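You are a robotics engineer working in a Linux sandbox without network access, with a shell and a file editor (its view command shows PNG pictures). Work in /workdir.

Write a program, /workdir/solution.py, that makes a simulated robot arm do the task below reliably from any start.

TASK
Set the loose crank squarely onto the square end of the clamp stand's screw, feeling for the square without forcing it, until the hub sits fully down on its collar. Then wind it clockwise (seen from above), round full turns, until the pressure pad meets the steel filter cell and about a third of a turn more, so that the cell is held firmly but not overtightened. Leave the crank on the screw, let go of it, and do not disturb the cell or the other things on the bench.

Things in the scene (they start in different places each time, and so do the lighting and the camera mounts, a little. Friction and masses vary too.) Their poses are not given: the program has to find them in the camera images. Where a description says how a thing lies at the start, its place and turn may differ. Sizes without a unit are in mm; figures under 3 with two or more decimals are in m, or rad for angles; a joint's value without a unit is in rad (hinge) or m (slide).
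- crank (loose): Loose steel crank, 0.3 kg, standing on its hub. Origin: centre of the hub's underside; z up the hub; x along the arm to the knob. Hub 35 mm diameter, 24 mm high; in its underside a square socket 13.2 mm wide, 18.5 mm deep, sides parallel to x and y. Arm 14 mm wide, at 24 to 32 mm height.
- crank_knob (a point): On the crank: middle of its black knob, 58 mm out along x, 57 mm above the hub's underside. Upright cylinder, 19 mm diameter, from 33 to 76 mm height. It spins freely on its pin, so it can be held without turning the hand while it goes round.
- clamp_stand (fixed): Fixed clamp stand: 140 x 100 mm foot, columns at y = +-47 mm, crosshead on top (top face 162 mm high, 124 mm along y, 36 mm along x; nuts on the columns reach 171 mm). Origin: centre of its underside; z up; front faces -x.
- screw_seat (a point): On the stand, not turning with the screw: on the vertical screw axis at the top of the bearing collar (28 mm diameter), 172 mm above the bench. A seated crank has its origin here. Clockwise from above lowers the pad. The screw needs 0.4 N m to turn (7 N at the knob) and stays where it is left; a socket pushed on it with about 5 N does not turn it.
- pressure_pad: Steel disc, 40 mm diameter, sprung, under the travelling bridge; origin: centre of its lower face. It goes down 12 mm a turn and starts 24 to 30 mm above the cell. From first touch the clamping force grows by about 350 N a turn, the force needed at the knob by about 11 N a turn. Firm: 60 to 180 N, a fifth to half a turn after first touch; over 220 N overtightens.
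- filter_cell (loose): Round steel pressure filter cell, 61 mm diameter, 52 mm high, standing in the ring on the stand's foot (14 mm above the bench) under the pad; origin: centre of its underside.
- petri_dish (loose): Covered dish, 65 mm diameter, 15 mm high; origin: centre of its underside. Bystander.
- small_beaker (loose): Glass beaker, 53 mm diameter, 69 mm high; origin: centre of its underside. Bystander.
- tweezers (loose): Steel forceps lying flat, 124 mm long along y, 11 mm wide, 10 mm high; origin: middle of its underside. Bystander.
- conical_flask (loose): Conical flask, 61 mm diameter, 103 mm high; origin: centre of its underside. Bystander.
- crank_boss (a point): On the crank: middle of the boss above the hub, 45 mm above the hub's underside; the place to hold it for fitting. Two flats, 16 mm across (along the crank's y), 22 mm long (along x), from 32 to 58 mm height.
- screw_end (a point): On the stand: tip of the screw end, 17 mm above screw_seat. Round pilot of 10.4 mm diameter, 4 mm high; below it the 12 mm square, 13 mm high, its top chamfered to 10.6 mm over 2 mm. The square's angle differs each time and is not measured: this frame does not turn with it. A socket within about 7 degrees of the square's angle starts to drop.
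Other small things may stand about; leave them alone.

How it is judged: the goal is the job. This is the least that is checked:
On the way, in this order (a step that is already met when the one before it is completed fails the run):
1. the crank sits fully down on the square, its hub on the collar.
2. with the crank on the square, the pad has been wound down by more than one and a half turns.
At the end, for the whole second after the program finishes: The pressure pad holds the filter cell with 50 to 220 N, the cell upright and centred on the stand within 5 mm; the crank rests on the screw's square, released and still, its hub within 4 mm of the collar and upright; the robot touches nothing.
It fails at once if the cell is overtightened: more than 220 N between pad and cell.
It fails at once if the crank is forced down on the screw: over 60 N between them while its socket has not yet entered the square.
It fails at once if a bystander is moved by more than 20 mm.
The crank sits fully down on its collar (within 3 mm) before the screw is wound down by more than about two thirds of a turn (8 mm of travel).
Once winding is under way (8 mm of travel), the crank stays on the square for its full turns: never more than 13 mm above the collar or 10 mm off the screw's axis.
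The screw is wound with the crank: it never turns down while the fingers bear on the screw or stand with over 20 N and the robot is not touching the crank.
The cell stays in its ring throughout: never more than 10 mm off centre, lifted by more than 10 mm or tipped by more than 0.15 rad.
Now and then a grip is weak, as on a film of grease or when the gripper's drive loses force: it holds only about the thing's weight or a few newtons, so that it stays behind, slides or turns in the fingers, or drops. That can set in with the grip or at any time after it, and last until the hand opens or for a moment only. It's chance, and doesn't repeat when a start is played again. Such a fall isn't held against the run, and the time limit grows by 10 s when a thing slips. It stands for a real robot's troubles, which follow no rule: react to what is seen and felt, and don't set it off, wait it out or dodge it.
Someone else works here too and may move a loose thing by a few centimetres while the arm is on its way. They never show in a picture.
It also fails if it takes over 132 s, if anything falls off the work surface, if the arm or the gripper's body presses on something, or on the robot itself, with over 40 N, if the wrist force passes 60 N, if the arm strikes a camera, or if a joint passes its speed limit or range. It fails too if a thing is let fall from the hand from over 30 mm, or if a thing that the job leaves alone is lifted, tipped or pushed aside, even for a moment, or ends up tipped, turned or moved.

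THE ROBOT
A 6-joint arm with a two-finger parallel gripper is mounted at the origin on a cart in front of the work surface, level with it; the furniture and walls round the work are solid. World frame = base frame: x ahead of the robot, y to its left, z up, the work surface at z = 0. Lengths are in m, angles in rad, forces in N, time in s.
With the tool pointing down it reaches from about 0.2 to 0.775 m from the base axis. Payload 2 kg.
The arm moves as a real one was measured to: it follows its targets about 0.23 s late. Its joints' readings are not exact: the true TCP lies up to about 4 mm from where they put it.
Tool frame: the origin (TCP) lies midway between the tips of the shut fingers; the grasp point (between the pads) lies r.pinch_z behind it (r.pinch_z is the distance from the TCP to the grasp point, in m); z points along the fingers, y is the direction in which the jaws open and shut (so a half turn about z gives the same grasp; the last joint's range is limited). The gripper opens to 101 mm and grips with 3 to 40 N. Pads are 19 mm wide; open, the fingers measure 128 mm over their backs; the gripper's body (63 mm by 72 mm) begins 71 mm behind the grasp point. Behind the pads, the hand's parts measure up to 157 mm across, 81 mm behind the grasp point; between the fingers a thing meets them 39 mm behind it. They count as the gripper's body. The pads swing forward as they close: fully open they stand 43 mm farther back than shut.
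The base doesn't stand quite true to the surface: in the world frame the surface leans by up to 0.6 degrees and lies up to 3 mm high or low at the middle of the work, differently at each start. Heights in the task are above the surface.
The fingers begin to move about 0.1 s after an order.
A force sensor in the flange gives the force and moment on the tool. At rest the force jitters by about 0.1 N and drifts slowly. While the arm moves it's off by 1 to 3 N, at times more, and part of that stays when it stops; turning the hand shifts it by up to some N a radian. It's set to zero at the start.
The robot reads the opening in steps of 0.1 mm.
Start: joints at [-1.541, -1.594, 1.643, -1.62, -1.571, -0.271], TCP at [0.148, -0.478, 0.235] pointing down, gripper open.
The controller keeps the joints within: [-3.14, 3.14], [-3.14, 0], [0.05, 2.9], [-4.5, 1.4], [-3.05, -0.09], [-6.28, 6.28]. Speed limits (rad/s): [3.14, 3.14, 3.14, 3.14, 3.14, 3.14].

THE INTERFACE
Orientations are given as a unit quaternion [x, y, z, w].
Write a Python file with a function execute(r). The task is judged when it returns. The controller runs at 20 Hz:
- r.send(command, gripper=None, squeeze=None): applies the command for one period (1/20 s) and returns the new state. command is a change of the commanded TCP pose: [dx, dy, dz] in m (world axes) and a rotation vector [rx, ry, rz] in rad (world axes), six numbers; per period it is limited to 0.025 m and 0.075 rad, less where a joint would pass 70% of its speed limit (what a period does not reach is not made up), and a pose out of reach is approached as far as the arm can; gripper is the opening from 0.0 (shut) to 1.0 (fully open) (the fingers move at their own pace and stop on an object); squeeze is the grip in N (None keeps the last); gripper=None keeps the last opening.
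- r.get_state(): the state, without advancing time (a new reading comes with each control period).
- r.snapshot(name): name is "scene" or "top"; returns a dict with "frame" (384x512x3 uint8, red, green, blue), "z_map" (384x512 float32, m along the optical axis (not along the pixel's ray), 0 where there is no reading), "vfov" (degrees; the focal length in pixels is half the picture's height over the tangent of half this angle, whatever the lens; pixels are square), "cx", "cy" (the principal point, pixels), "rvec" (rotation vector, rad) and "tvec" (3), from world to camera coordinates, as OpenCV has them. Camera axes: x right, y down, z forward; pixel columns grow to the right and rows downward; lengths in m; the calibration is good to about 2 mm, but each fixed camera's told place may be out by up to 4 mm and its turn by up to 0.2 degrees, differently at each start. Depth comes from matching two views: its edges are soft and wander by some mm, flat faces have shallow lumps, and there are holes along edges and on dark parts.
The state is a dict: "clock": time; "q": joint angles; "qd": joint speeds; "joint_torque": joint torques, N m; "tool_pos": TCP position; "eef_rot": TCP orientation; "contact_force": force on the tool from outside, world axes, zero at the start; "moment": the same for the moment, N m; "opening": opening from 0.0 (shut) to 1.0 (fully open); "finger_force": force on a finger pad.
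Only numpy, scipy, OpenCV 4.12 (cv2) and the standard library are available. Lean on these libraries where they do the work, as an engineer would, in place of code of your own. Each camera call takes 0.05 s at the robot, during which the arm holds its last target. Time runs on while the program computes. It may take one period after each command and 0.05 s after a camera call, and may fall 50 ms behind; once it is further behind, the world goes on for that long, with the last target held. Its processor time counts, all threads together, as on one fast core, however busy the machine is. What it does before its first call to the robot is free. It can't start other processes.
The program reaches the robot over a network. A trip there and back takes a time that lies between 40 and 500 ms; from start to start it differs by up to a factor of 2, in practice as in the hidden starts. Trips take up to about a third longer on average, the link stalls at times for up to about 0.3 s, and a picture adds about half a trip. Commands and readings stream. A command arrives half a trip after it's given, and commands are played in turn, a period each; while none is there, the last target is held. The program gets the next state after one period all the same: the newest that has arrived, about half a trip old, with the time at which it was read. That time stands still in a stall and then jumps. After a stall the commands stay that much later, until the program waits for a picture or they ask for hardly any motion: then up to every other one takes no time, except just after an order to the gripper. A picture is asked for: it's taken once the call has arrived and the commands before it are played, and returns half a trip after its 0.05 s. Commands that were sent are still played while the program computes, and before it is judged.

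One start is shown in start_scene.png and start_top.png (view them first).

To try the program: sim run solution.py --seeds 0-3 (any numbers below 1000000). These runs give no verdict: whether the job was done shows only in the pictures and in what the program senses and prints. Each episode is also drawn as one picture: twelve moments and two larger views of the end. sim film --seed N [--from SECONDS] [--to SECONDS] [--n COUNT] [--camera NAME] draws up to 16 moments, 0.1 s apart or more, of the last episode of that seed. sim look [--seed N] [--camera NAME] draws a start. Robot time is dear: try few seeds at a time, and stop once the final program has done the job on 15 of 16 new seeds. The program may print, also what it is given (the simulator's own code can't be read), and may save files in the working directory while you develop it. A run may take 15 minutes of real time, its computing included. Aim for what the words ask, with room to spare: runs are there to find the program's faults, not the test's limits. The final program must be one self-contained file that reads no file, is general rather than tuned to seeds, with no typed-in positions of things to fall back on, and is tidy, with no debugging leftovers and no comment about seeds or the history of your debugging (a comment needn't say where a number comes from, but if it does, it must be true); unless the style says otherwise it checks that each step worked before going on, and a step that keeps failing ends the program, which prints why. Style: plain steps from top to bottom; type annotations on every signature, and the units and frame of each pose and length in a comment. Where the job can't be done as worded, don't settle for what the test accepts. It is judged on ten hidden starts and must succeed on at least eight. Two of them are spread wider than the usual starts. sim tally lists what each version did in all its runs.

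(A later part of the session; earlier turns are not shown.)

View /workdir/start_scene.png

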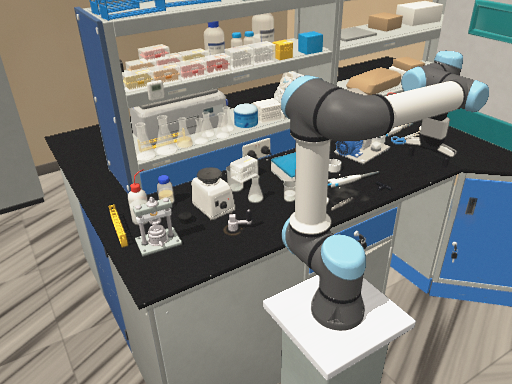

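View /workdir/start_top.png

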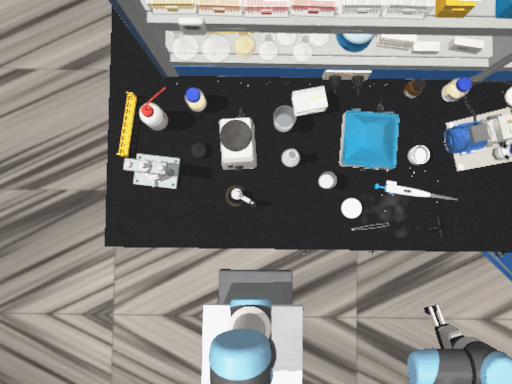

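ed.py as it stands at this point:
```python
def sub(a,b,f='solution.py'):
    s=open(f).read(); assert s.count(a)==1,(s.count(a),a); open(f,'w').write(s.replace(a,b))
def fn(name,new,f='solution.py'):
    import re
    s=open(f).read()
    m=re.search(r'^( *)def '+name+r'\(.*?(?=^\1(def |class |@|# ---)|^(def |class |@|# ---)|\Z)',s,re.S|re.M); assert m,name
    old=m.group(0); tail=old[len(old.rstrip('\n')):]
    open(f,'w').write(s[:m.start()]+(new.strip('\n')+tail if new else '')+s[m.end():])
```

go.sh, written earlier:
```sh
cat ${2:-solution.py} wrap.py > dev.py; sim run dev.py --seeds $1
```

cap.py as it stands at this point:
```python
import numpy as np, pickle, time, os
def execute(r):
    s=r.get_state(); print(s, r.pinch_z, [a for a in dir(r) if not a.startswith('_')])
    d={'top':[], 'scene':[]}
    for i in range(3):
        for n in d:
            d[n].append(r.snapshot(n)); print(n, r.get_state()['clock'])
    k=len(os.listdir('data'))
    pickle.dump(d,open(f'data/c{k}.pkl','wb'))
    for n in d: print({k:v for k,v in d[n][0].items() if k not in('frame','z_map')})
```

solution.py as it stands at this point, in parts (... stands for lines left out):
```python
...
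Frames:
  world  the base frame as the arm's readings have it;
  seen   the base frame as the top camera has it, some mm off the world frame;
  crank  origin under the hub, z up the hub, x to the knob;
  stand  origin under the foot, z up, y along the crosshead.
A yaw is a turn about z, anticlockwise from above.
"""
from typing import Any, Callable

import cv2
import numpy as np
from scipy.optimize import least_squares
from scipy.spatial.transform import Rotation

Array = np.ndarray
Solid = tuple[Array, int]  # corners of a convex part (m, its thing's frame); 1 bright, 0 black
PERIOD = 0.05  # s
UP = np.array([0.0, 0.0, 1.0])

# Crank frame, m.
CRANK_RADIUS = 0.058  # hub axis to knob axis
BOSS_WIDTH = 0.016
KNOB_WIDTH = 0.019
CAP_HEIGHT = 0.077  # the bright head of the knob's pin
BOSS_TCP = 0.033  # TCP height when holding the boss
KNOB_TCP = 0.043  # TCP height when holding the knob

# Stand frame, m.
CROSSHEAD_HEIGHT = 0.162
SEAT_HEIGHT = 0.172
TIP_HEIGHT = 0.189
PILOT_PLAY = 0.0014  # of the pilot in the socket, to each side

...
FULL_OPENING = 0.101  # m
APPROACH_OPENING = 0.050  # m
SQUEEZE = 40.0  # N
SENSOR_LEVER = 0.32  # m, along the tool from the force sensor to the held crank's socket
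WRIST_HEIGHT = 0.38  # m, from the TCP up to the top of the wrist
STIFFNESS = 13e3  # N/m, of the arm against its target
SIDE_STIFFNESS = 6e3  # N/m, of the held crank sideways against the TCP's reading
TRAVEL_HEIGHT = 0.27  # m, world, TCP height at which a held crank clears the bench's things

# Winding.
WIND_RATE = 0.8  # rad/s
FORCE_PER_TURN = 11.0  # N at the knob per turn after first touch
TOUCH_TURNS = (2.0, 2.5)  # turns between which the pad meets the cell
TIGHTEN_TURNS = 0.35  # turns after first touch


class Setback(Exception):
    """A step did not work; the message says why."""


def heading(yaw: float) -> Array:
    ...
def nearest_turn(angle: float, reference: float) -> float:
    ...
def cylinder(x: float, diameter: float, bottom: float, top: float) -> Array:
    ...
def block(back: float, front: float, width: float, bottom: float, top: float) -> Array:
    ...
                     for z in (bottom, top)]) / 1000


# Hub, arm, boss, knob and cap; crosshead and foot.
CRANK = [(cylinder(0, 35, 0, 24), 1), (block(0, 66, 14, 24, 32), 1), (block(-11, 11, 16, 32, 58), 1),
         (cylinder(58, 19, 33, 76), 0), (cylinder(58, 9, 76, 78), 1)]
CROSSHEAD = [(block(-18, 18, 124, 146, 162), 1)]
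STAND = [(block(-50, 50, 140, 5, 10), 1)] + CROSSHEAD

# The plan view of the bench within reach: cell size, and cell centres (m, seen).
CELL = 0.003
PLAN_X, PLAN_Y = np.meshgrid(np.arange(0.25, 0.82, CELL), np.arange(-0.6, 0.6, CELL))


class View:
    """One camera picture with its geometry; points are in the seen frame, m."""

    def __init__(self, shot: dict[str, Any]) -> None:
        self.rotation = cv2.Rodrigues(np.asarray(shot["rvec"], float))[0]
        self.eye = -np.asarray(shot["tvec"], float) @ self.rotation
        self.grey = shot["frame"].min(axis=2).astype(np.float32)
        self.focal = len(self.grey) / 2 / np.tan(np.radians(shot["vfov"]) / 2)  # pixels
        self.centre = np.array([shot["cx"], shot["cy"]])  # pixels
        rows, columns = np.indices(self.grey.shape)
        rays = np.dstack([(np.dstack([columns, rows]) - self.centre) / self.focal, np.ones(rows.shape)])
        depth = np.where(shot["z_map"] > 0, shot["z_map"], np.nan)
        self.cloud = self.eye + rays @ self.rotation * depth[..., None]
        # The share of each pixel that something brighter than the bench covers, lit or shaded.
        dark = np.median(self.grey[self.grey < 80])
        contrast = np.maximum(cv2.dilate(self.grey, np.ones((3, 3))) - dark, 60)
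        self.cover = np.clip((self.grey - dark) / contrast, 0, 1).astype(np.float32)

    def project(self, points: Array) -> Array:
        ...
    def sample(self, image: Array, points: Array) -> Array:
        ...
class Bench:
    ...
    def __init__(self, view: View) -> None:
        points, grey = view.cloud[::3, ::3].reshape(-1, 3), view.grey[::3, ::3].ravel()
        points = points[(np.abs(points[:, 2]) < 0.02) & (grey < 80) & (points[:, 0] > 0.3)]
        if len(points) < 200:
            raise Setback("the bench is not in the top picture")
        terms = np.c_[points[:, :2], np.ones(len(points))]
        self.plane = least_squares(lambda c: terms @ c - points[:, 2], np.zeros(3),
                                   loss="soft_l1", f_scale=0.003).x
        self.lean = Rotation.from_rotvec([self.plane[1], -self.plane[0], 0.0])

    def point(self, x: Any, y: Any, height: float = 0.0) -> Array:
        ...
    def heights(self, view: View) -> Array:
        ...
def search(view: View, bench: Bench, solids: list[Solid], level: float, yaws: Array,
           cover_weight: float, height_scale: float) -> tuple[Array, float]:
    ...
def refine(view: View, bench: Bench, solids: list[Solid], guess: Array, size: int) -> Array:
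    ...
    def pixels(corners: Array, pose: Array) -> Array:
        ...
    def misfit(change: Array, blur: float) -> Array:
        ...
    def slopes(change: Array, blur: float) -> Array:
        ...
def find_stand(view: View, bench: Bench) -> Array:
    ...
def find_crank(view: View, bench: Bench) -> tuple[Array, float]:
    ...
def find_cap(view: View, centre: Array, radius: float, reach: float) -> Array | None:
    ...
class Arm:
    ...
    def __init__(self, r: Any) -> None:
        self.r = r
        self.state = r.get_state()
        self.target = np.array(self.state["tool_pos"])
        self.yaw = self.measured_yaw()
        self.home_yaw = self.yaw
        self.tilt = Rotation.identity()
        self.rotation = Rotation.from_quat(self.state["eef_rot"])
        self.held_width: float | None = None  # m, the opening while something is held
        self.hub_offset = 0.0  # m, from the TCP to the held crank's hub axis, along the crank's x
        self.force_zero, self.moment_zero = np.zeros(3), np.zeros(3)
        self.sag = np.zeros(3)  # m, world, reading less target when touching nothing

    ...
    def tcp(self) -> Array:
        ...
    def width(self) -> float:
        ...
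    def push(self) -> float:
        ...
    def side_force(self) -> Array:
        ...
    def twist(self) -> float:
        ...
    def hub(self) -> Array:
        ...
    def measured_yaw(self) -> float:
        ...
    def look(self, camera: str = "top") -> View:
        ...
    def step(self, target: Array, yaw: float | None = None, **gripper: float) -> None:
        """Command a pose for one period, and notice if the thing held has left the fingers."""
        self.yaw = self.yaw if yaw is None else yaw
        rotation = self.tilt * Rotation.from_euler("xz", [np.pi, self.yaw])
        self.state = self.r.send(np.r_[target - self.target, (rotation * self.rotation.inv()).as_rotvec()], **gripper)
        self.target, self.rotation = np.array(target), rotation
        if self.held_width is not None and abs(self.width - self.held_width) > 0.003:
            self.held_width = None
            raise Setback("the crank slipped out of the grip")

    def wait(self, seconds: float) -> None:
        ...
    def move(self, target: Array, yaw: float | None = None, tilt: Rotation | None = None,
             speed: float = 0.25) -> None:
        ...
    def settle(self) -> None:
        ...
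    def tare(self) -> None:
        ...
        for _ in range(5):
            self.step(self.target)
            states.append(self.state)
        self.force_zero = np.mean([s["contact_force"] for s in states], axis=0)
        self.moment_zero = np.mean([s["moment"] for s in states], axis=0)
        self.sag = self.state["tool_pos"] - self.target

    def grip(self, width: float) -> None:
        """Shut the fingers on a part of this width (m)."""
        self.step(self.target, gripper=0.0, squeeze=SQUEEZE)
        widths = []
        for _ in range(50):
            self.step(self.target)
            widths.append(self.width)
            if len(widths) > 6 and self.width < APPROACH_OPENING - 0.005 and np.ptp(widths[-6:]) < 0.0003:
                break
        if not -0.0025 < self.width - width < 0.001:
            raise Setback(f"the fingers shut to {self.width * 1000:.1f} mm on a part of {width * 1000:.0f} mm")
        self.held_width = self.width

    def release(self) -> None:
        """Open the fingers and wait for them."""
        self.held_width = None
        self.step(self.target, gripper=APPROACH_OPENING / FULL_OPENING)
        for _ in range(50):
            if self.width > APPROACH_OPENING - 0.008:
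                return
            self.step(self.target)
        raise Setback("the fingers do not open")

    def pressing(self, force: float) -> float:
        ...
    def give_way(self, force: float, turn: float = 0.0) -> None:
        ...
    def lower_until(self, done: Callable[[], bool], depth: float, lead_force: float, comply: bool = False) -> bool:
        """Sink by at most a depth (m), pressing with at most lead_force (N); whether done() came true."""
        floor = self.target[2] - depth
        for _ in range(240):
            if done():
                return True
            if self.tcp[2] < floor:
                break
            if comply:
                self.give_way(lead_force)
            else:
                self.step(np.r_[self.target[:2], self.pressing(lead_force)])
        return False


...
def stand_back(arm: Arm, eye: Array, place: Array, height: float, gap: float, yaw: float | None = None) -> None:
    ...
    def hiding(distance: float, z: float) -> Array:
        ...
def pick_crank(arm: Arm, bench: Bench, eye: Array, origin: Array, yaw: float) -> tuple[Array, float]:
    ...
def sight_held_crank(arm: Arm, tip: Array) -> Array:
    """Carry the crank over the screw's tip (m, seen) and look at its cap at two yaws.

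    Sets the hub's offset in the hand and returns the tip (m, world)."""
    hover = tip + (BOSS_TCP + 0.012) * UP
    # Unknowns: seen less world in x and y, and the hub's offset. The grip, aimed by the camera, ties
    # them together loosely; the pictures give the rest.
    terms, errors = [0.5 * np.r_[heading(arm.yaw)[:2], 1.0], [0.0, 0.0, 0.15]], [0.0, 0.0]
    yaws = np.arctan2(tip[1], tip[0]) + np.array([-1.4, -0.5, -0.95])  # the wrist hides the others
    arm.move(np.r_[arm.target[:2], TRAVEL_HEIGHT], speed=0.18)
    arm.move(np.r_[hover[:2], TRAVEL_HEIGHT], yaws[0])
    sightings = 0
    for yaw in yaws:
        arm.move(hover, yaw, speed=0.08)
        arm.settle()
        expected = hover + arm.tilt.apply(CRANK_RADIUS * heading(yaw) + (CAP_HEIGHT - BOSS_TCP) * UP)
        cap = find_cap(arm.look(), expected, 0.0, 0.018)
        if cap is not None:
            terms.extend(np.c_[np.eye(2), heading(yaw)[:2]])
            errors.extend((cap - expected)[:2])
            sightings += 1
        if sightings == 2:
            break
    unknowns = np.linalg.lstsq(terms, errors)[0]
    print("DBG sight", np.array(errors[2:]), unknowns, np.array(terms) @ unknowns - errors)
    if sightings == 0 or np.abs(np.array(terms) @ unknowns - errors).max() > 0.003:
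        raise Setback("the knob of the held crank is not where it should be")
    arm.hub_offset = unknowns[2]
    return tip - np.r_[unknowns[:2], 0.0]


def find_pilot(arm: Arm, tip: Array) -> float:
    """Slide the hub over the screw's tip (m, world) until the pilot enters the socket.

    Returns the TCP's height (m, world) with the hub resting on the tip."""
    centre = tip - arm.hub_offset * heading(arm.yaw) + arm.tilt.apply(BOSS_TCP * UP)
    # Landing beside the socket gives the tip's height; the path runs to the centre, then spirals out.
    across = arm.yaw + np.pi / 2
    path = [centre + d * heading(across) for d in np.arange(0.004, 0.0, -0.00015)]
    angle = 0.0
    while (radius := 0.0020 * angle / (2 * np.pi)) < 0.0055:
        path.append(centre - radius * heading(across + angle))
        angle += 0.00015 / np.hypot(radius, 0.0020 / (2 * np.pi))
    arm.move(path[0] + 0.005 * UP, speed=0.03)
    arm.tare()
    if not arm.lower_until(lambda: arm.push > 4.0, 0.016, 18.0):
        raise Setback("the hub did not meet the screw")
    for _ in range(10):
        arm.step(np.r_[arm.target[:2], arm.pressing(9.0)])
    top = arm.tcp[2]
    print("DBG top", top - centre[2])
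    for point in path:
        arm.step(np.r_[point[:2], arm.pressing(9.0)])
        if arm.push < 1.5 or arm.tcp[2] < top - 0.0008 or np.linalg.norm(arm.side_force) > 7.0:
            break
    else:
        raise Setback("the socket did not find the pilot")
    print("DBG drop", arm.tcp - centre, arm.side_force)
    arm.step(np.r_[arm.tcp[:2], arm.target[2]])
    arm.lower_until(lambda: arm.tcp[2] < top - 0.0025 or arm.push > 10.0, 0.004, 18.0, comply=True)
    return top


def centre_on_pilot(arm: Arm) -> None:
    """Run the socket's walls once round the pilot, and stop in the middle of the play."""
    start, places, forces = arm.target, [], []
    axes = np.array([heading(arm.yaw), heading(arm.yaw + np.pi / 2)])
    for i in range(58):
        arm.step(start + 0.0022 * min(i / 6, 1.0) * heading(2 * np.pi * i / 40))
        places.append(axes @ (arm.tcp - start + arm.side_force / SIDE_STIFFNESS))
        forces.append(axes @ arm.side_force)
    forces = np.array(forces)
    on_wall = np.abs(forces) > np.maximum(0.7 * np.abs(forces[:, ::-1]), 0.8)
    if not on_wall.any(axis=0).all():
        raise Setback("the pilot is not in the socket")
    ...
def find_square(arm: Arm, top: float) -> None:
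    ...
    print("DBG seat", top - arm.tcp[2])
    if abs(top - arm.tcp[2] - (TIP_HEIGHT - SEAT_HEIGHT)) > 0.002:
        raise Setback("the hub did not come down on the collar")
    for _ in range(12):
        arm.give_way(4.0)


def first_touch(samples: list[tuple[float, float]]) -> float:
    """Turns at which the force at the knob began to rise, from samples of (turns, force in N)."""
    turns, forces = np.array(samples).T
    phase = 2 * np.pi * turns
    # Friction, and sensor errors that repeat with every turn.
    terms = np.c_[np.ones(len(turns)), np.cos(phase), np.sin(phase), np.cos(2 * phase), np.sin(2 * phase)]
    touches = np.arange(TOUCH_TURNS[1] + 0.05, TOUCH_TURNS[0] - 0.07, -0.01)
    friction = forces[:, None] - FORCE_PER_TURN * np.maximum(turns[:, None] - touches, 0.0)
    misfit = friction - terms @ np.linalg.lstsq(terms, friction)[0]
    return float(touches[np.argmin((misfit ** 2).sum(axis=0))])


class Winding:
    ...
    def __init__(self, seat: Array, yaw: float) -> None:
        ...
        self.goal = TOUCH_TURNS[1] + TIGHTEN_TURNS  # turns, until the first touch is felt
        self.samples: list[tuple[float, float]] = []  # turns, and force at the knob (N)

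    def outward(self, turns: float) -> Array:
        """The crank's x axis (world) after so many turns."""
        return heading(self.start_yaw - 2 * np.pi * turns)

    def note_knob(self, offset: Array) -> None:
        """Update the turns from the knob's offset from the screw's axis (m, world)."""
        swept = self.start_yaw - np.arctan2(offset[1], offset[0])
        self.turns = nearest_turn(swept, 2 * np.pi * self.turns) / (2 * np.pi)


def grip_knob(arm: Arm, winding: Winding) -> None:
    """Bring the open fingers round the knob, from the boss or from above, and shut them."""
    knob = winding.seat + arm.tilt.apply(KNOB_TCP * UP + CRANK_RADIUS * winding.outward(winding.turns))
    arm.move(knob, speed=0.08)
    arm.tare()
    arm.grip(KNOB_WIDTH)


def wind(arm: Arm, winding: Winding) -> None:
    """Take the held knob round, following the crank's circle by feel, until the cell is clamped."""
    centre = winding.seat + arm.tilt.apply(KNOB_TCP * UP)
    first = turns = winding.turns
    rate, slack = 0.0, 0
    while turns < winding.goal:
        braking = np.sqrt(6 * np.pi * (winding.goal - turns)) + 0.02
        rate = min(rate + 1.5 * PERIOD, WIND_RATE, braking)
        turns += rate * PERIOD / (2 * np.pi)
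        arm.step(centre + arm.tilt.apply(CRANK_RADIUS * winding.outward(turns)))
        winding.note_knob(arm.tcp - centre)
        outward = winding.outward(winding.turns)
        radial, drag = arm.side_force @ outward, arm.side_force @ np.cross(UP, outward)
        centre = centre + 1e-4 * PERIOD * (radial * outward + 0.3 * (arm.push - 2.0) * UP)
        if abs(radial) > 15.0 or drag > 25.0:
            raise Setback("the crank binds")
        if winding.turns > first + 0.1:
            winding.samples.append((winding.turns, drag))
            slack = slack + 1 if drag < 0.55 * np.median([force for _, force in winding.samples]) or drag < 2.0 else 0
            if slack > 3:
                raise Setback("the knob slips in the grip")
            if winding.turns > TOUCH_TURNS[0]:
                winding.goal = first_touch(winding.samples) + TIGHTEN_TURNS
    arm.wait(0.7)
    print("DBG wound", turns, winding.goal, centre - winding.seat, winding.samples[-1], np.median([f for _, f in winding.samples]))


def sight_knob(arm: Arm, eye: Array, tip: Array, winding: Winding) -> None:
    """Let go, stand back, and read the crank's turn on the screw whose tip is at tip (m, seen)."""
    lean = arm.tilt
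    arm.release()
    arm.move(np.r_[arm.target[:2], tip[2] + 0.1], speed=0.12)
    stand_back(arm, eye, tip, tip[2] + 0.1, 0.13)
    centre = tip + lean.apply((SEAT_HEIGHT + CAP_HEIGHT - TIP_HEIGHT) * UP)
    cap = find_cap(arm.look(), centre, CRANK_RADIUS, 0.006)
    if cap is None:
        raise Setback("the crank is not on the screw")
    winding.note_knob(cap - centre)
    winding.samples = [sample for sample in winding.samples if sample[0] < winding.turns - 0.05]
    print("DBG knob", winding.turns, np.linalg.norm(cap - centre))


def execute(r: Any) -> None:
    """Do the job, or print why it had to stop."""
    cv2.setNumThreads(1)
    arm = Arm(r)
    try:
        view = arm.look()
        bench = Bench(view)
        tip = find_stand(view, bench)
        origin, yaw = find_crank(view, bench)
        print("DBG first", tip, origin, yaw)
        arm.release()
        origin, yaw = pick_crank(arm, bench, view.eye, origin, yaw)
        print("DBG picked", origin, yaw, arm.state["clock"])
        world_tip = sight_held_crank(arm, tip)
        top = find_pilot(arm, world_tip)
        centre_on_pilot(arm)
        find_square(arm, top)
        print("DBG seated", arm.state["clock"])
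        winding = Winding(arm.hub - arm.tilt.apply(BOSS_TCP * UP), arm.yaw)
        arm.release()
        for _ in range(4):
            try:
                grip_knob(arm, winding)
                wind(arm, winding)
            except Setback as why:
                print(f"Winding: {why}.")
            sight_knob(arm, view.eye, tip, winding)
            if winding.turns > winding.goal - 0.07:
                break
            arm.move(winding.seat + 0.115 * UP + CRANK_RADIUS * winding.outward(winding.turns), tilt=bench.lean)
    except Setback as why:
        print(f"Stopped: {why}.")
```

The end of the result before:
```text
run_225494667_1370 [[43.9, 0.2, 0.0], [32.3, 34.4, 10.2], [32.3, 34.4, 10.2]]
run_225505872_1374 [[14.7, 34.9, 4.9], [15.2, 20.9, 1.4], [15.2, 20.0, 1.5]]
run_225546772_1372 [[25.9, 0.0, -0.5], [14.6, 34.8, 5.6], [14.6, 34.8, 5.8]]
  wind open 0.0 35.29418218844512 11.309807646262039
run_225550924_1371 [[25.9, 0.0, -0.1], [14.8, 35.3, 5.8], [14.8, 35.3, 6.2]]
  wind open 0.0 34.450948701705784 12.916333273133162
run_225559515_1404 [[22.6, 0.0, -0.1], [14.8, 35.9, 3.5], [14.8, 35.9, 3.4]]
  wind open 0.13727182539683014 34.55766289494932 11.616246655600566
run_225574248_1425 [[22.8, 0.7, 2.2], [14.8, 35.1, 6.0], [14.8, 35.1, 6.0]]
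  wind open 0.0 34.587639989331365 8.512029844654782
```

```bash
cd /workdir; cat > wf.py <<'E'
import pickle,sys,numpy as np
np.set_printoptions(precision=1,suppress=True,linewidth=220)
for f in sys.argv[1:]:
    log,sh=pickle.load(open(f,'rb'))
    w=[s for s in log if s['tag'].endswith('wind')]
    P=np.array([s['tool_pos'] for s in w]);c=np.linalg.lstsq(np.c_[2*P[:,:2],np.ones(len(P))],(P[:,:2]**2).sum(1))[0][:2]
    a=np.unwrap(np.arctan2(*(P[:,:2]-c).T[::-1]));t=(a[0]-a)/2/np.pi
    M=np.array([s['moment'] for s in w]);F=np.array([s['contact_force'] for s in w])
    m=(M[:,0]*np.cos(a)+M[:,1]*np.sin(a))/.32;f=-F[:,0]*np.sin(a)+F[:,1]*np.cos(a)
    g=np.arange(1.9,t[-1],.05)
    b=lambda y,g:np.array([y[np.abs(t-x)<.025].mean() for x in g])
    print('turn1',b(m,np.arange(.05,1.3,.05)));print('moment',b(m,g)-b(m,g-1));print('force ',b(f,g)-b(f,g-1), 'ratio',m.mean()/f.mean())
E
python3 wf.py data/run_225546772_1372.pkl data/run_225550924_1371.pkl data/run_225574248_1425.pkl
python3 - <<'E'
s=open('solution.py').read()
s=s[:s.index('def execute(')]+'''
import pickle,time,os
def execute(r):
    arm=Arm(r);view=arm.look();bench=Bench(view);tip=find_stand(view,bench);o,y=find_crank(view,bench);home=arm.target
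    arm.release();o,y=pick_crank(arm,bench,view.eye,o+.004*UP,y);arm.held_width=None
    arm.move(np.r_[o[:2],.27],speed=.18)
    # drive loses force, then the grip goes altogether
    arm.step(arm.target,squeeze=3);p=arm.target;print('w',arm.width)
    for i in range(20): arm.step(p+(np.r_[tip[:2],.27]-p)*(i/60)**1.3)
    print(arm.width,arm.state['finger_force'])
    arm.step(arm.target,gripper=.19);arm.wait(.6);arm.move(home);arm.wait(.6)
    pickle.dump(r.snapshot('top'),open(f'data/drop{os.getpid()}.pkl','wb'))
'''
open('e2.py','w').write(s)
E
sim run e2.py --seeds 5-8; python3 - <<'E'
import glob,pickle,cv2,numpy as np
T=[cv2.resize(pickle.load(open(f,'rb'))['frame'][110:270,110:350,::-1],None,fx=3,fy=3) for f in sorted(glob.glob('data/drop*.pkl'))]
while len(T)<4:T.append(T[0]*0)
cv2.imwrite('o.png',np.vstack([np.hstack(T[:2]),np.hstack(T[2:4])]))
E
```

View /workdir/o.png

```text
turn1 [5.6 8.1 8.  8.  8.  8.1 8.2 8.3 8.3 8.3 8.3 8.3 8.2 8.2 8.2 8.3 8.4 8.4 8.4 8.3 8.2 8.2 8.1 8.  8. ]
moment [-0.  -0.  -0.   0.  -0.   0.   0.2  1.2  2.1  3.1  4. ]
force  [-0.5  0.4  0.4  0.2 -0.2  0.3  0.   1.   1.8  2.9  3.3] ratio 1.0717480208797039
turn1 [3.7 7.6 7.7 7.7 7.8 8.  8.2 8.4 8.5 8.6 8.6 8.6 8.5 8.3 8.2 8.2 8.1 8.  8.  7.9 7.8 7.8 7.8 7.8 7.9]
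moment [-0.  -0.1 -0.  -0.  -0.  -0.  -0.  -0.   0.   0.   0.   0.  -0.   0.1  1.   2.   2.9  3.8]
force  [-0.1  0.  -0.3 -0.2 -0.3  0.3 -0.3  0.1  0.4 -0.1 -0.2 -0.2  0.2  0.4  0.9  1.6  2.9  2.7] ratio 1.0569266904209587
turn1 [8.1 8.1 8.1 8.  8.  8.1 8.1 8.1 8.2 8.3 8.3 8.2 8.1 8.1 8.1 8.1 8.2 8.2 8.3 8.3 8.2 8.2 8.1 8.1 8. ]
moment [-0.  -0.  -0.  -0.   0.  -0.   0.   0.   0.   0.   0.   0.   0.3  1.1  2.1  3.   3.8]
force  [-0.5  0.3  0.4 -0.1 -0.1 -0.4  0.1 -0.1 -0.1  0.1 -0.1  0.4 -0.2  1.1  2.3  3.   3.4] ratio 1.0107581507649888
seed 5: ran (17.09 s, 0.81 s of it while the program computed)
  peaks (forces smoothed over 0.04 s; joint_speed as a share of its limit): {'wrist_N': 7.76, 'joint_speed': 0.3}
  printed:
    w 0.014825357142857145
    0.015923531746031748 3.2186809927225113
seed 6: ran (15.9 s, 0.84 s of it while the program computed)
  peaks (forces smoothed over 0.04 s; joint_speed as a share of its limit): {'wrist_N': 6.8, 'joint_speed': 0.55}
  printed:
    w 0.014688085317460318
    0.015923531746031748 3.2216277346014977
seed 7: ran (15.53 s, 0.88 s of it while the program computed)
  peaks (forces smoothed over 0.04 s; joint_speed as a share of its limit): {'wrist_N': 4.74, 'joint_speed': 0.55}
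  printed:
    w 0.014825357142857145
    0.015923531746031748 3.1452418863773346
seed 8: ran (17.25 s, 0.82 s of it while the program computed)
  peaks (forces smoothed over 0.04 s; joint_speed as a share of its limit): {'wrist_N': 8.17, 'joint_speed': 0.3}; upsets: ['crank was moved 16 mm at 5.1 s']
  printed:
    w 0.014825357142857145
    0.015923531746031748 3.4551959484815598
seed 5 drawn, picture: /workdir/pics/film_23_5.png
seed 6 drawn, picture: /workdir/pics/film_23_6.png
seed 7 drawn, picture: /workdir/pics/film_23_7.png
seed 8 drawn, picture: /workdir/pics/film_23_8.png
4 run
```

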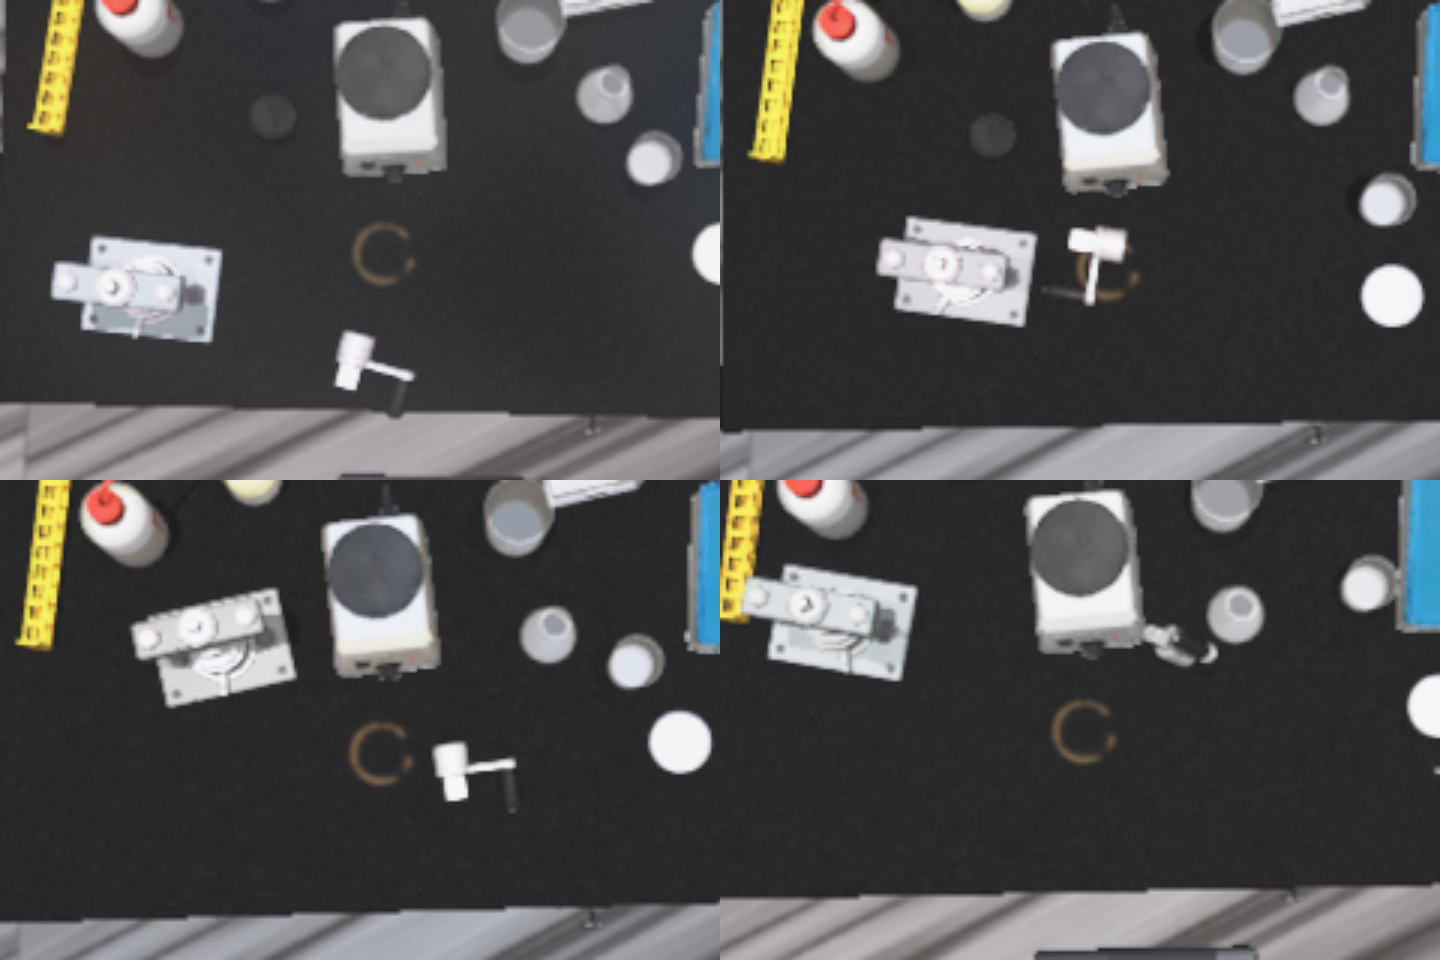

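```bash
cd /workdir; python3 - <<'E'
s=open('solution.py').read()
s=s.replace('''    arm.wait(0.7)
''','''    arm.wait(2.5)
    for i in range(130):
        turns -= min(i*.075,.8)*PERIOD/(2*np.pi)
        arm.step(centre + arm.tilt.apply(CRANK_RADIUS * winding.outward(turns)))
    arm.wait(.7); winding.goal=0; return
''')
open('e3.py','w').write(s)
E
sh go.sh 7 e3.py | tee out.txt; python3 - <<'E'
import pickle,re,numpy as np
log,sh=pickle.load(open(re.search(r'data/run\S+',open('out.txt').read())[0],'rb'))
w=[s for s in log if s['tag'].startswith('wind')]
P=np.array([s['tool_pos'] for s in w]);c=np.linalg.lstsq(np.c_[2*P[:,:2],np.ones(len(P))],(P[:,:2]**2).sum(1))[0][:2]
a=np.unwrap(np.arctan2(*(P[:,:2]-c).T[::-1]));t=(a[0]-a)/2/np.pi
z=[s for s in log if s['tag']=='grip_knob/tare']
M=np.array([s['moment'] for s in w])-z[-1]['moment'];F=np.array([s['contact_force'] for s in w])-np.mean([s['contact_force'] for s in z],0)
m=(M[:,0]*np.cos(a)+M[:,1]*np.sin(a))/.32;f=-F[:,0]*np.sin(a)+F[:,1]*np.cos(a)
for i in range(np.argmax(t>2),len(t),4): print(f"{w[i]['clock']:.1f} {t[i]:.3f} {m[i]:.2f} {f[i:i+4].mean():.1f}")
E
```

```text
seed 7: ran (72.98 s, 1.03 s of it while the program computed)
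  peaks (forces smoothed over 0.04 s; joint_speed as a share of its limit): {'wrist_N': 15.77, 'joint_speed': 0.55}
  printed:
    DBG first [0.6177 0.3103 0.1946] [ 0.571  -0.168   0.0011] 4.04478277529292
    DBG picked [ 0.571  -0.168   0.0011] 4.044605893115384 7.75
    DBG sight [-0.0006 -0.0014 -0.0011 -0.    ] [-0.0009 -0.0005  0.0002] [ 0.0006  0.     -0.0002  0.0007  0.0004 -0.0005]
    DBG top 0.0002411325932410724
    DBG drop [ 0.0001  0.0007 -0.0003] [-0.006  -0.4547  0.    ]
    DBG centre [-0.0003 -0.0015] [-3.61   -6.7442] [1.5813 0.3252]
    DBG square 0.9740828995634541
    DBG seat 0.016994461452617293
    DBG seated 35.7167
    DBG knob 2.6898563290598685 0.05719948785339713
    data/run_226041364_1679.pkl
seed 7 drawn, picture: /workdir/pics/film_24_7.png
1 run
55.6 2.003 8.19 7.6
55.8 2.027 8.16 7.7
56.0 2.052 8.12 7.7
56.2 2.079 8.11 8.0
56.4 2.103 8.11 7.8
56.6 2.129 8.06 7.9
56.8 2.153 8.06 8.4
57.0 2.180 8.33 8.5
57.2 2.205 8.83 9.2
57.4 2.228 9.29 9.2
57.6 2.253 9.77 9.6
57.8 2.281 10.38 10.4
58.0 2.307 10.94 10.4
58.2 2.331 11.41 10.9
58.4 2.358 12.02 11.7
58.6 2.384 12.55 12.2
58.8 2.408 12.99 12.0
59.0 2.432 13.34 12.0
59.2 2.443 13.59 12.9
59.4 2.446 13.68 12.8
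59.6 2.447 13.70 12.7
59.8 2.447 13.66 12.7
60.0 2.447 13.70 12.7
60.2 2.447 13.59 12.6
60.4 2.447 13.54 12.5
60.6 2.447 13.52 12.5
60.8 2.447 13.43 12.5
61.0 2.447 13.38 12.5
61.2 2.447 13.29 12.5
61.4 2.447 13.24 11.8
61.6 2.446 10.89 7.7
61.8 2.440 5.74 3.4
62.0 2.424 1.26 -0.4
62.2 2.402 -0.24 -0.1
62.4 2.376 -1.94 -4.3
62.6 2.353 -6.46 -6.1
62.8 2.326 -6.58 -6.0
63.0 2.301 -6.80 -6.0
63.2 2.277 -6.84 -5.9
63.4 2.251 -7.03 -6.6
63.6 2.227 -7.26 -6.9
63.8 2.200 -7.41 -7.2
64.0 2.175 -7.66 -6.5
64.2 2.149 -7.87 -6.8
64.4 2.126 -8.06 -7.7
64.6 2.099 -8.31 -8.2
64.8 2.074 -8.51 -7.5
65.0 2.048 -8.50 -7.3
65.2 2.023 -8.48 -8.0
65.4 1.997 -8.50 -7.7
65.6 1.972 -8.46 -8.1
65.8 1.947 -8.41 -7.8
66.0 1.922 -8.39 -8.4
66.2 1.896 -8.38 -8.4
66.4 1.871 -8.37 -8.2
66.6 1.846 -8.35 -8.4
66.8 1.820 -8.34 -8.0
67.0 1.795 -8.40 -8.3
67.2 1.769 -8.42 -8.4
67.4 1.743 -8.42 -8.0
67.6 1.717 -8.50 -8.5
67.8 1.691 -8.49 -8.2
68.0 1.671 -8.34 -8.1
68.2 1.665 -8.42 -8.5
```

```bash
cd /workdir; cp solution.py old1.py; python3 - <<'E'
from ed import *
sub('from typing import Any, Callable','from typing import Any, Callable, NamedTuple')
sub('''BOSS_TCP = 0.033  # TCP height when holding the boss
KNOB_TCP = 0.043  # TCP height when holding the knob
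''','''BOSS_LENGTH = 0.022
BOSS_HEIGHT = 0.045  # of its middle
BOSS_TCP = 0.037  # TCP height when holding the boss
KNOB_TCP = 0.045  # TCP height when holding the knob
''')
sub('''TRAVEL_HEIGHT = 0.27  # m, world, TCP height at which a held crank clears the bench's things
''','''TRAVEL_HEIGHT = 0.265  # m, world, TCP height at which a held crank clears the bench's things
WEAK_GRIP = 0.7 * SQUEEZE  # N; a pad force under this goes with a grip that does not hold
''')
sub('''FORCE_PER_TURN = 11.0  # N at the knob per turn after first touch
TOUCH_TURNS = (2.0, 2.5)  # turns between which the pad meets the cell
TIGHTEN_TURNS = 0.35  # turns after first touch
''','''FORCE_PER_TURN = (9.0, 30.0)  # N at the knob per turn after first touch: the spring's 11 N plus friction
TOUCH_TURNS = (1.92, 2.65)  # turns between which the pad meets the cell, with the socket's play
TIGHTEN_TURNS = 0.34  # turns after first touch

TRIES = 4  # for fitting, and again for winding
''')
sub('''# The plan view''','''

class Rest(NamedTuple):
    """A way in which the crank can rest on the bench, at a yaw of zero."""
    rotation: Rotation  # of the crank frame
    boss_height: float  # m, of the boss's middle above the bench
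    lying: bool  # on its side, with the boss pointing along the yaw


class Crank(NamedTuple):
    """The crank as found on the bench."""
    boss: Array  # m, seen, the boss's middle
    yaw: float
    rest: Rest


# On its hub; tipped onto the end of its arm; on either side.
RESTS = [Rest(Rotation.identity(), BOSS_HEIGHT, False),
         Rest(Rotation.from_euler("y", 26, degrees=True), 0.048, False),
         Rest(Rotation.from_euler("yx", [90, 82], degrees=True), 0.0175, True),
         Rest(Rotation.from_euler("yx", [90, -82], degrees=True), 0.0175, True)]

# The plan view''')
sub('''(5, 10), 1)] + CROSSHEAD

'''[8:],''' 1)] + CROSSHEAD
''')
sub('def __init__(self, shot: dict[str, Any]) -> None:','def __init__(self, shot: dict[str, Any], rise: float) -> None:\n        """rise (m) is added to the camera\'s told height."""')
sub('@ self.rotation\n        self.grey','@ self.rotation + rise * UP\n        self.grey')
sub('''        self.lean = Rot''','''        self.level = float(np.median(points[:, 2]))
        self.lean = Rot''')
fn('find_crank','''
def find_crank(view: View, bench: Bench) -> Crank:
    """The crank on the bench, in whichever way of resting matches best."""
    matches = []
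    for rest in RESTS:
        solids = [(rest.rotation.apply(corners - BOSS_HEIGHT * UP) + rest.boss_height * UP, shade)
                  for corners, shade in CRANK]
        guess, mismatch = search(view, bench, solids, 0.03, np.radians(np.arange(0, 360, 12)), 1, 0.04)
        matches.append((mismatch, guess, solids, rest))
        if mismatch < 0.16 and not rest.lying:
            break
    print("DBG match", [round(m[0], 3) for m in matches])
    mismatch, guess, solids, rest = min(matches, key=lambda match: match[0])
    if mismatch > 0.27:
        raise Setback("the crank is not to be seen resting on the bench")
    x, y, yaw = refine(view, bench, solids, guess, 48)
    return Crank(bench.point(x, y, rest.boss_height), yaw, rest)
''')
sub('''        self.home_yaw = self.yaw
''','''        self.home, self.home_yaw = self.target, self.yaw  # where the arm hides nothing on the bench
        self.camera_rise = 0.0  # m, correction of the top camera's told height
''')
sub("# m, the opening while something is held","# m, the opening of a grip that is being watched")
fn('look','''
    def look(self) -> View:
        """Take a picture with the top camera."""
        return View(self.r.snapshot("top"), self.camera_rise)
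''')
sub('''    @property
    def push(''','''    @property
    def holding(self) -> bool:
        """Whether a part of the crank is between the shut fingers."""
        return 0.01 < self.width < 0.04 and self.state["finger_force"] > 1.0

    @property
    def weak(self) -> bool:
        """Whether the pads press too lightly to hold."""
        return self.state["finger_force"] < WEAK_GRIP

    @property
    def push(''')
sub('''and notice if the thing held has left the fingers."""''','''and watch the grip."""''')
sub('''and abs(self.width - self.held_width) > 0.003:
            self.held_width = None
            raise Setback("the crank slipped out of the grip")''','''and (self.weak or abs(self.width - self.held_width) > 0.003):
            self.held_width = None
            raise Setback("the grip gave way")''')
fn('grip','''
    def grip(self, width: float) -> None:
        """Shut the fingers firmly on a part of this width (m), and watch the grip from then on."""
        for _ in range(3):
            self.step(self.target, gripper=0.0, squeeze=SQUEEZE)
            widths = [self.width]
            for _ in range(50):
                self.step(self.target)
                widths.append(self.width)
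                if len(widths) > 6 and self.width < widths[0] - 0.002 and np.ptp(widths[-6:]) < 0.0003:
                    break
            if not -0.0025 < self.width - width < 0.001:
                raise Setback(f"the fingers shut to {self.width * 1000:.1f} mm on a part of {width * 1000:.0f} mm")
            if not self.weak:
                self.held_width = self.width
                return
            self.release(width + 0.006)
        raise Setback("the grip stays weak")
''')
fn('release','''
    def release(self, opening: float = APPROACH_OPENING) -> None:
        """Set the fingers to an opening (m) and wait for them."""
        self.held_width = None
        self.step(self.target, gripper=opening / FULL_OPENING)
        for _ in range(50):
            if self.width > opening - 0.0015:
                return
            self.step(self.target)
        raise Setback("the fingers do not open")
''')
sub('for _ in range(240):','for _ in range(300):')
fn('pick_crank','''
def tipped(yaw: float, angle: float) -> Rotation:
    """The rotation that tips the vertical towards a yaw by an angle."""
    return Rotation.from_rotvec(angle * heading(yaw + np.pi / 2))


def lower_onto(arm: Arm, above: Array, depth: float, what: str) -> None:
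    """From the TCP position above (m, world), feel down by at most a depth (m) until something bears."""
    arm.move(above, speed=0.12)
    arm.tare()
    if not arm.lower_until(lambda: arm.push > 5.0, depth, 25.0):
        raise Setback(f"{what} did not meet the bench")


def stand_up(arm: Arm, bench: Bench, view: View, crank: Crank, spot: Array) -> None:
    """Grip the lying crank by the ends of its boss, and stand it on the bench at spot (m, seen).

    The hand leans one way to grip and the other way to put down, a quarter turn in all."""
    slant = np.radians(35)
    tilt = tipped(crank.yaw, slant)
    along = 0.046  # m, crank frame, the TCP's height
    tcp = crank.boss + (along - BOSS_HEIGHT) * heading(crank.yaw) + 0.008 * UP
    hand = tcp + np.outer(np.arange(0.12, 0.36, 0.03), tilt.apply(UP))
    tall = view.cloud[np.nan_to_num(view.cloud[..., 2]) > 0.05]
    if np.linalg.norm(tall[:, None] - hand, axis=2).min() < 0.05:
        raise Setback("the fallen crank lies too near other things to be gripped")
    outward = np.arctan2(spot[1], spot[0])
    arm.move(np.r_[tcp[:2], 0.2], nearest_turn(crank.yaw, outward), tilt, speed=0.35)
    lower_onto(arm, tcp, 0.03, "the fingers")
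    arm.move(arm.tcp + 0.007 * UP)  # room for the pads to swing forward
    arm.grip(BOSS_LENGTH)
    arm.move(np.r_[tcp[:2], 0.22], tilt=Rotation.identity(), speed=0.18)
    arm.move(np.r_[spot[:2], 0.22], outward)
    arm.move(spot + 0.1 * UP, tilt=tipped(outward, slant - np.pi / 2))
    lower_onto(arm, spot + (along + 0.015) * UP, 0.035, "the hub")
    arm.move(arm.tcp)
    arm.release()
    arm.move(arm.target + arm.tilt.apply(0.07 * UP), speed=0.12)
    arm.move(arm.target + 0.04 * UP, tilt=Rotation.identity())


def pick_crank(arm: Arm, bench: Bench, eye: Array, near: Array, yaw: float) -> None:
    """Look closely at the crank, last seen near a place (m, seen) at a yaw, and grip its boss."""
    stand_back(arm, eye, near, 0.11, 0.095, nearest_turn(yaw, arm.home_yaw))
    crank = find_crank(arm.look(), bench)
    print("DBG pick", crank.boss, crank.yaw)
    if crank.rest.lying or np.linalg.norm((crank.boss - near)[:2]) > 0.08:
        raise Setback("the crank is no longer as it was seen")
    tilt = bench.lean * tipped(crank.yaw, crank.rest.rotation.magnitude())
    arm.move(crank.boss + tilt.apply(0.065 * UP), nearest_turn(crank.yaw, arm.yaw), tilt)
    arm.move(crank.boss + tilt.apply((BOSS_TCP - BOSS_HEIGHT) * UP), speed=0.08)
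    arm.settle()
    arm.grip(BOSS_WIDTH)
    arm.move(np.r_[arm.target[:2], TRAVEL_HEIGHT], tilt=bench.lean, speed=0.18)
''')
sub('''    arm.move(np.r_[arm.target[:2], TRAVEL_HEIGHT], speed=0.18)
    arm.move(np.r_[hover''','''    arm.move(np.r_[hover''')
fn('find_pilot','''
def find_pilot(arm: Arm, tip: Array) -> float:
    """Slide the hub over the screw's tip (m, world) until the pilot enters the socket.

    Returns the TCP's height (m, world) with the hub resting on the tip."""
    centre = tip - arm.hub_offset * heading(arm.yaw) + arm.tilt.apply(BOSS_TCP * UP)
    aside, pitch, stride = 0.004, 0.002, 0.00015  # m: landing offset, spiral pitch, way per period

    # Landing beside the socket gives the tip's height. A landing that ends low may have hit the socket.
    for across in (arm.yaw + np.pi / 2, arm.yaw - np.pi / 2):
        arm.move(centre + aside * heading(across) + 0.005 * UP, speed=0.03)
        arm.tare()
        landed = arm.lower_until(lambda: arm.push > 4.0, 0.011, 18.0)
        if landed and arm.tcp[2] > centre[2] - 0.0022 or across < arm.yaw:
            break
        arm.move(np.r_[arm.target[:2], centre[2] + 0.005], speed=0.03)
    if not landed:
        raise Setback("the hub did not meet the screw")
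    for _ in range(10):
        arm.step(np.r_[arm.target[:2], arm.pressing(9.0)])
    top = arm.tcp[2]
    print("DBG top", top - centre[2])

    # Slide to the centre, then spiral outwards, until the screw no longer bears the hub.
    path = [centre + distance * heading(across) for distance in np.arange(aside, 0.0, -stride)]
    angle = 0.0
    while (radius := pitch * angle / (2 * np.pi)) < 0.0055:
        path.append(centre - radius * heading(across + angle))
        angle += stride / np.hypot(radius, pitch / (2 * np.pi))
    for point in path:
        arm.step(np.r_[point[:2], arm.pressing(9.0)])
        if arm.push < 1.5 or arm.tcp[2] < top - 0.0008 or np.linalg.norm(arm.side_force) > 7.0:
            break
    else:
        raise Setback("the socket did not find the pilot")
    print("DBG drop", arm.tcp - centre, arm.side_force)
    arm.lower_until(lambda: arm.tcp[2] < top - 0.002 or arm.push > 10.0, 0.004, 18.0, comply=True)
    return top
''')
sub('''def first_touch(''','''def put_back(arm: Arm, bench: Bench, tip: Array, spot: Array) -> None:
    """After a setback, leave the crank on the bench at spot if it is still held, and go home.

    tip is the screw's tip; both are in m, seen."""
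    arm.held_width = None
    arm.wait(0.6)
    if arm.holding and arm.weak and np.linalg.norm((arm.target - tip)[:2]) < 0.02:
        # The slack fingers slide down until their tips pin the hub on the screw; then they can grip anew.
        arm.lower_until(lambda: arm.push > 14.0 or not arm.holding, 0.045, 24.0)
        if arm.holding and arm.weak:
            arm.release(BOSS_WIDTH + 0.003)
            arm.grip(BOSS_WIDTH)
            arm.held_width = None
    if arm.holding and np.linalg.norm((arm.target - spot)[:2]) > 0.04:
        arm.move(arm.target + 0.02 * UP, speed=0.03)
        arm.move(np.r_[arm.target[:2], TRAVEL_HEIGHT], speed=0.1)
        arm.move(np.r_[spot[:2], TRAVEL_HEIGHT])
    if arm.holding and arm.target[2] > 0.11:
        arm.move(np.r_[arm.target[:2], 0.11], speed=0.18)
    if arm.holding:
        above = bench.point(arm.target[0], arm.target[1], BOSS_TCP + 0.022)
        arm.move(above, speed=0.1)
        arm.tare()
        arm.lower_until(lambda: arm.push > 4.0 or not arm.holding, 0.042, 28.0)
        arm.move(arm.tcp)
    arm.release()
    arm.move(np.r_[arm.target[:2], max(arm.target[2], TRAVEL_HEIGHT + 0.02)], tilt=bench.lean)
    arm.move(arm.home, arm.home_yaw, speed=0.35)
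    arm.settle()


def fit_crank(arm: Arm, bench: Bench, view: View, tip: Array) -> None:
    """Seat the crank on the screw whose tip is at tip (m, seen), starting over after a setback."""
    crank = find_crank(view, bench)
    spot = bench.point(crank.boss[0], crank.boss[1])  # m, seen, a place known to be free
    for _ in range(TRIES):
        try:
            if crank.rest.lying:
                stand_up(arm, bench, view, crank, spot)
                pick_crank(arm, bench, view.eye, spot, arm.yaw + np.pi / 2)
            else:
                pick_crank(arm, bench, view.eye, crank.boss, crank.yaw)
            top = find_pilot(arm, sight_held_crank(arm, tip))
            centre_on_pilot(arm)
            find_square(arm, top)
            return
        except Setback as why:
            print(f"Fitting: {why}.")
        put_back(arm, bench, tip, spot)
        view = arm.look()
        crank = find_crank(view, bench)
    raise Setback("the crank could not be fitted")


def first_touch(''')
sub('''    touches = np.arange(TOUCH_TURNS[1] + 0.05, TOUCH_TURNS[0] - 0.07, -0.01)
    friction = forces[:, None] - FORCE_PER_TURN * np.maximum(turns[:, None] - touches, 0.0)
    misfit = friction - terms @ np.linalg.lstsq(terms, friction)[0]
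    return float(touches[np.argmin((misfit ** 2).sum(axis=0))])
''','''    touches = np.arange(TOUCH_TURNS[1], TOUCH_TURNS[0], -0.01)
    curves = np.c_[forces, np.maximum(turns[:, None] - touches, 0.0)]
    curves -= terms @ np.linalg.lstsq(terms, curves)[0]
    rise, ramps = curves[:, :1], curves[:, 1:]
    slopes = np.clip((rise * ramps).sum(axis=0) / ((ramps ** 2).sum(axis=0) + 1e-9), *FORCE_PER_TURN)
    cost = ((rise - slopes * ramps) ** 2).sum(axis=0) + 1e-3 * (slopes - np.mean(FORCE_PER_TURN)) ** 2
    return float(touches[np.argmin(cost)])
''')
fn('wind','''
def wind(arm: Arm, winding: Winding) -> None:
    """Take the held knob round, following the crank's circle by feel, until the cell is clamped."""
    centre = winding.seat + arm.tilt.apply(KNOB_TCP * UP)
    first = turns = winding.turns
    rate, slack = 0.0, 0  # rad/s; periods in a row without the screw's drag
    while turns < winding.goal:
        braking = np.sqrt(6 * np.pi * (winding.goal - turns)) + 0.02
        rate = min(rate + 1.5 * PERIOD, WIND_RATE, braking)
        turns += rate * PERIOD / (2 * np.pi)
        arm.step(centre + arm.tilt.apply(CRANK_RADIUS * winding.outward(turns)))
        winding.note_knob(arm.tcp - centre)
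        outward = winding.outward(winding.turns)
        radial, drag = arm.side_force @ outward, arm.side_force @ np.cross(UP, outward)
        # Ease the radial force, and keep the hub lightly down on its collar.
        centre = centre + 1e-4 * PERIOD * (radial * outward + 0.3 * (arm.push - 2.0) * UP)
        if abs(radial) > 15.0 or drag > 25.0:
            raise Setback("the crank binds")
        if winding.turns > first + 0.11:  # the socket's play is taken up
            winding.samples.append((winding.turns, drag))
            slack = slack + 1 if drag < max(0.55 * winding.friction(), 2.0) else 0
            if slack > 3:
                raise Setback("the knob does not drive the screw")
            if winding.turns > TOUCH_TURNS[0]:
                winding.goal = first_touch(winding.samples) + TIGHTEN_TURNS
    arm.wait(0.3)
    # Take the strain off, so that the crank does not spring back when it is let go.
    arm.move(centre + arm.tilt.apply(CRANK_RADIUS * winding.outward(turns - 0.02)), speed=0.02)
    print("DBG wound", turns, winding.goal, centre - winding.seat, np.array(winding.samples[-1]), winding.friction())
''')
sub('''    def note_knob(''','''    def friction(self) -> float:
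        """The force at the knob (N) while the pad runs free."""
        return float(np.median([force for _, force in self.samples]))

    def note_knob(''')
sub('''    winding.samples = [sample for sample in winding.samples if sample[0] < winding.turns - 0.05]
''','')
sub('''def execute(''','''def clamp_cell(arm: Arm, bench: Bench, eye: Array, tip: Array, winding: Winding) -> None:
    """Wind until the cell is clamped, gripping the knob anew after a setback; eye and tip in m, seen."""
    for _ in range(TRIES):
        try:
            arm.release()
            grip_knob(arm, winding)
            wind(arm, winding)
            return
        except Setback as why:
            print(f"Winding: {why}.")
        sight_knob(arm, eye, tip, winding)
        winding.samples = [sample for sample in winding.samples if sample[0] < winding.turns - 0.03]
        arm.move(winding.seat + 0.115 * UP + CRANK_RADIUS * winding.outward(winding.turns), tilt=bench.lean)
    raise Setback("the screw could not be wound down")


def execute(''')
fn('execute','''
def execute(r: Any) -> None:
    """Do the job, or print why it had to stop."""
    cv2.setNumThreads(1)
    arm = Arm(r)
    try:
        # 1. Find the bench and the screw. The camera's height is about as unsure as the bench's,
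        #    so half of the bench's apparent rise is put down to the camera.
        arm.release()
        shot = r.snapshot("top")
        arm.camera_rise = -Bench(View(shot, 0.0)).level / 2
        view = View(shot, arm.camera_rise)
        bench = Bench(view)
        tip = find_stand(view, bench)

        # 2. Seat the crank on the square.
        fit_crank(arm, bench, view, tip)
        print("DBG seated", arm.state["clock"])

        # 3. Wind the pad onto the cell.
        winding = Winding(arm.hub - arm.tilt.apply(BOSS_TCP * UP), arm.yaw)
        clamp_cell(arm, bench, view.eye, tip, winding)

        # 4. Let go, and check that the crank is on the screw and that the cell was felt.
        sight_knob(arm, view.eye, tip, winding)
        rise = max(force for _, force in winding.samples[-10:]) - winding.friction()
        if rise < 1.5:
            raise Setback("the pad was not felt to meet the cell")
        print(f"Done: {winding.goal:.2f} turns, the last {TIGHTEN_TURNS} on the cell; knob force up {rise:.1f} N.")
    except Setback as why:
        print(f"Stopped: {why}.")
''')
E
cat > t1.py <<'E'
import glob,pickle,time
from solution import *
np.set_printoptions(precision=4,suppress=True)
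sh=[pickle.load(open(f,'rb')) for f in sorted(glob.glob('data/drop*.pkl'))]+[pickle.load(open(f'data/c{k}.pkl','rb'))['top'][0] for k in range(8)]
for s in sh:
    v=View(s,0);b=Bench(v)
    try: c=find_crank(v,b);print(c.boss,c.yaw,RESTS.index(c.rest) if 0 else [c.rest is x for x in RESTS].index(True),b.level)
    except Setback as e: print(e)
E
python3 t1.py
```

```text
DBG match [0.355, 0.414, 0.211, 0.145]
[0.4023 0.0854 0.0235] 6.044568823195863 3 0.005356343346991532
DBG match [0.384, 0.426, 0.126, 0.187]
[0.5291 0.0871 0.0177] 1.403308742724246 2 -0.0015867909724540663
DBG match [0.371, 0.396, 0.102, 0.163]
[ 0.4598 -0.0179  0.0192] 3.260145672102105 2 0.0014341614708406336
DBG match [0.398, 0.45, 0.24, 0.224]
[ 0.5268 -0.4669  0.0157] 4.331030469975328 3 0.0017533373411886544
DBG match [0.11]
[ 0.4922 -0.0668  0.0491] 0.7630461584605487 0 0.004068875460143673
DBG match [0.093]
[ 0.4887 -0.1561  0.0475] 1.2697345078701319 0 0.0035113361444143454
DBG match [0.124]
[0.5003 0.0692 0.0436] 3.172536764245394 0 -0.0024775383673671936
DBG match [0.132]
[ 0.5084 -0.0797  0.0447] 6.188539122737853 0 -0.00038721975929889574
DBG match [0.109]
[ 0.4716 -0.0227  0.0513] 3.846757895710748 0 0.005821768014347417
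DBG match [0.089]
[ 0.4476 -0.1114  0.0436] 1.6475897968245317 0 -0.0016271855364980992
DBG match [0.124]
[ 0.4645 -0.1017  0.0397] 0.9031884688854059 0 -0.005893459160091319
DBG match [0.126]
[ 0.571  -0.168   0.0461] 4.04472404425909 0 0.0016532140262803807
```

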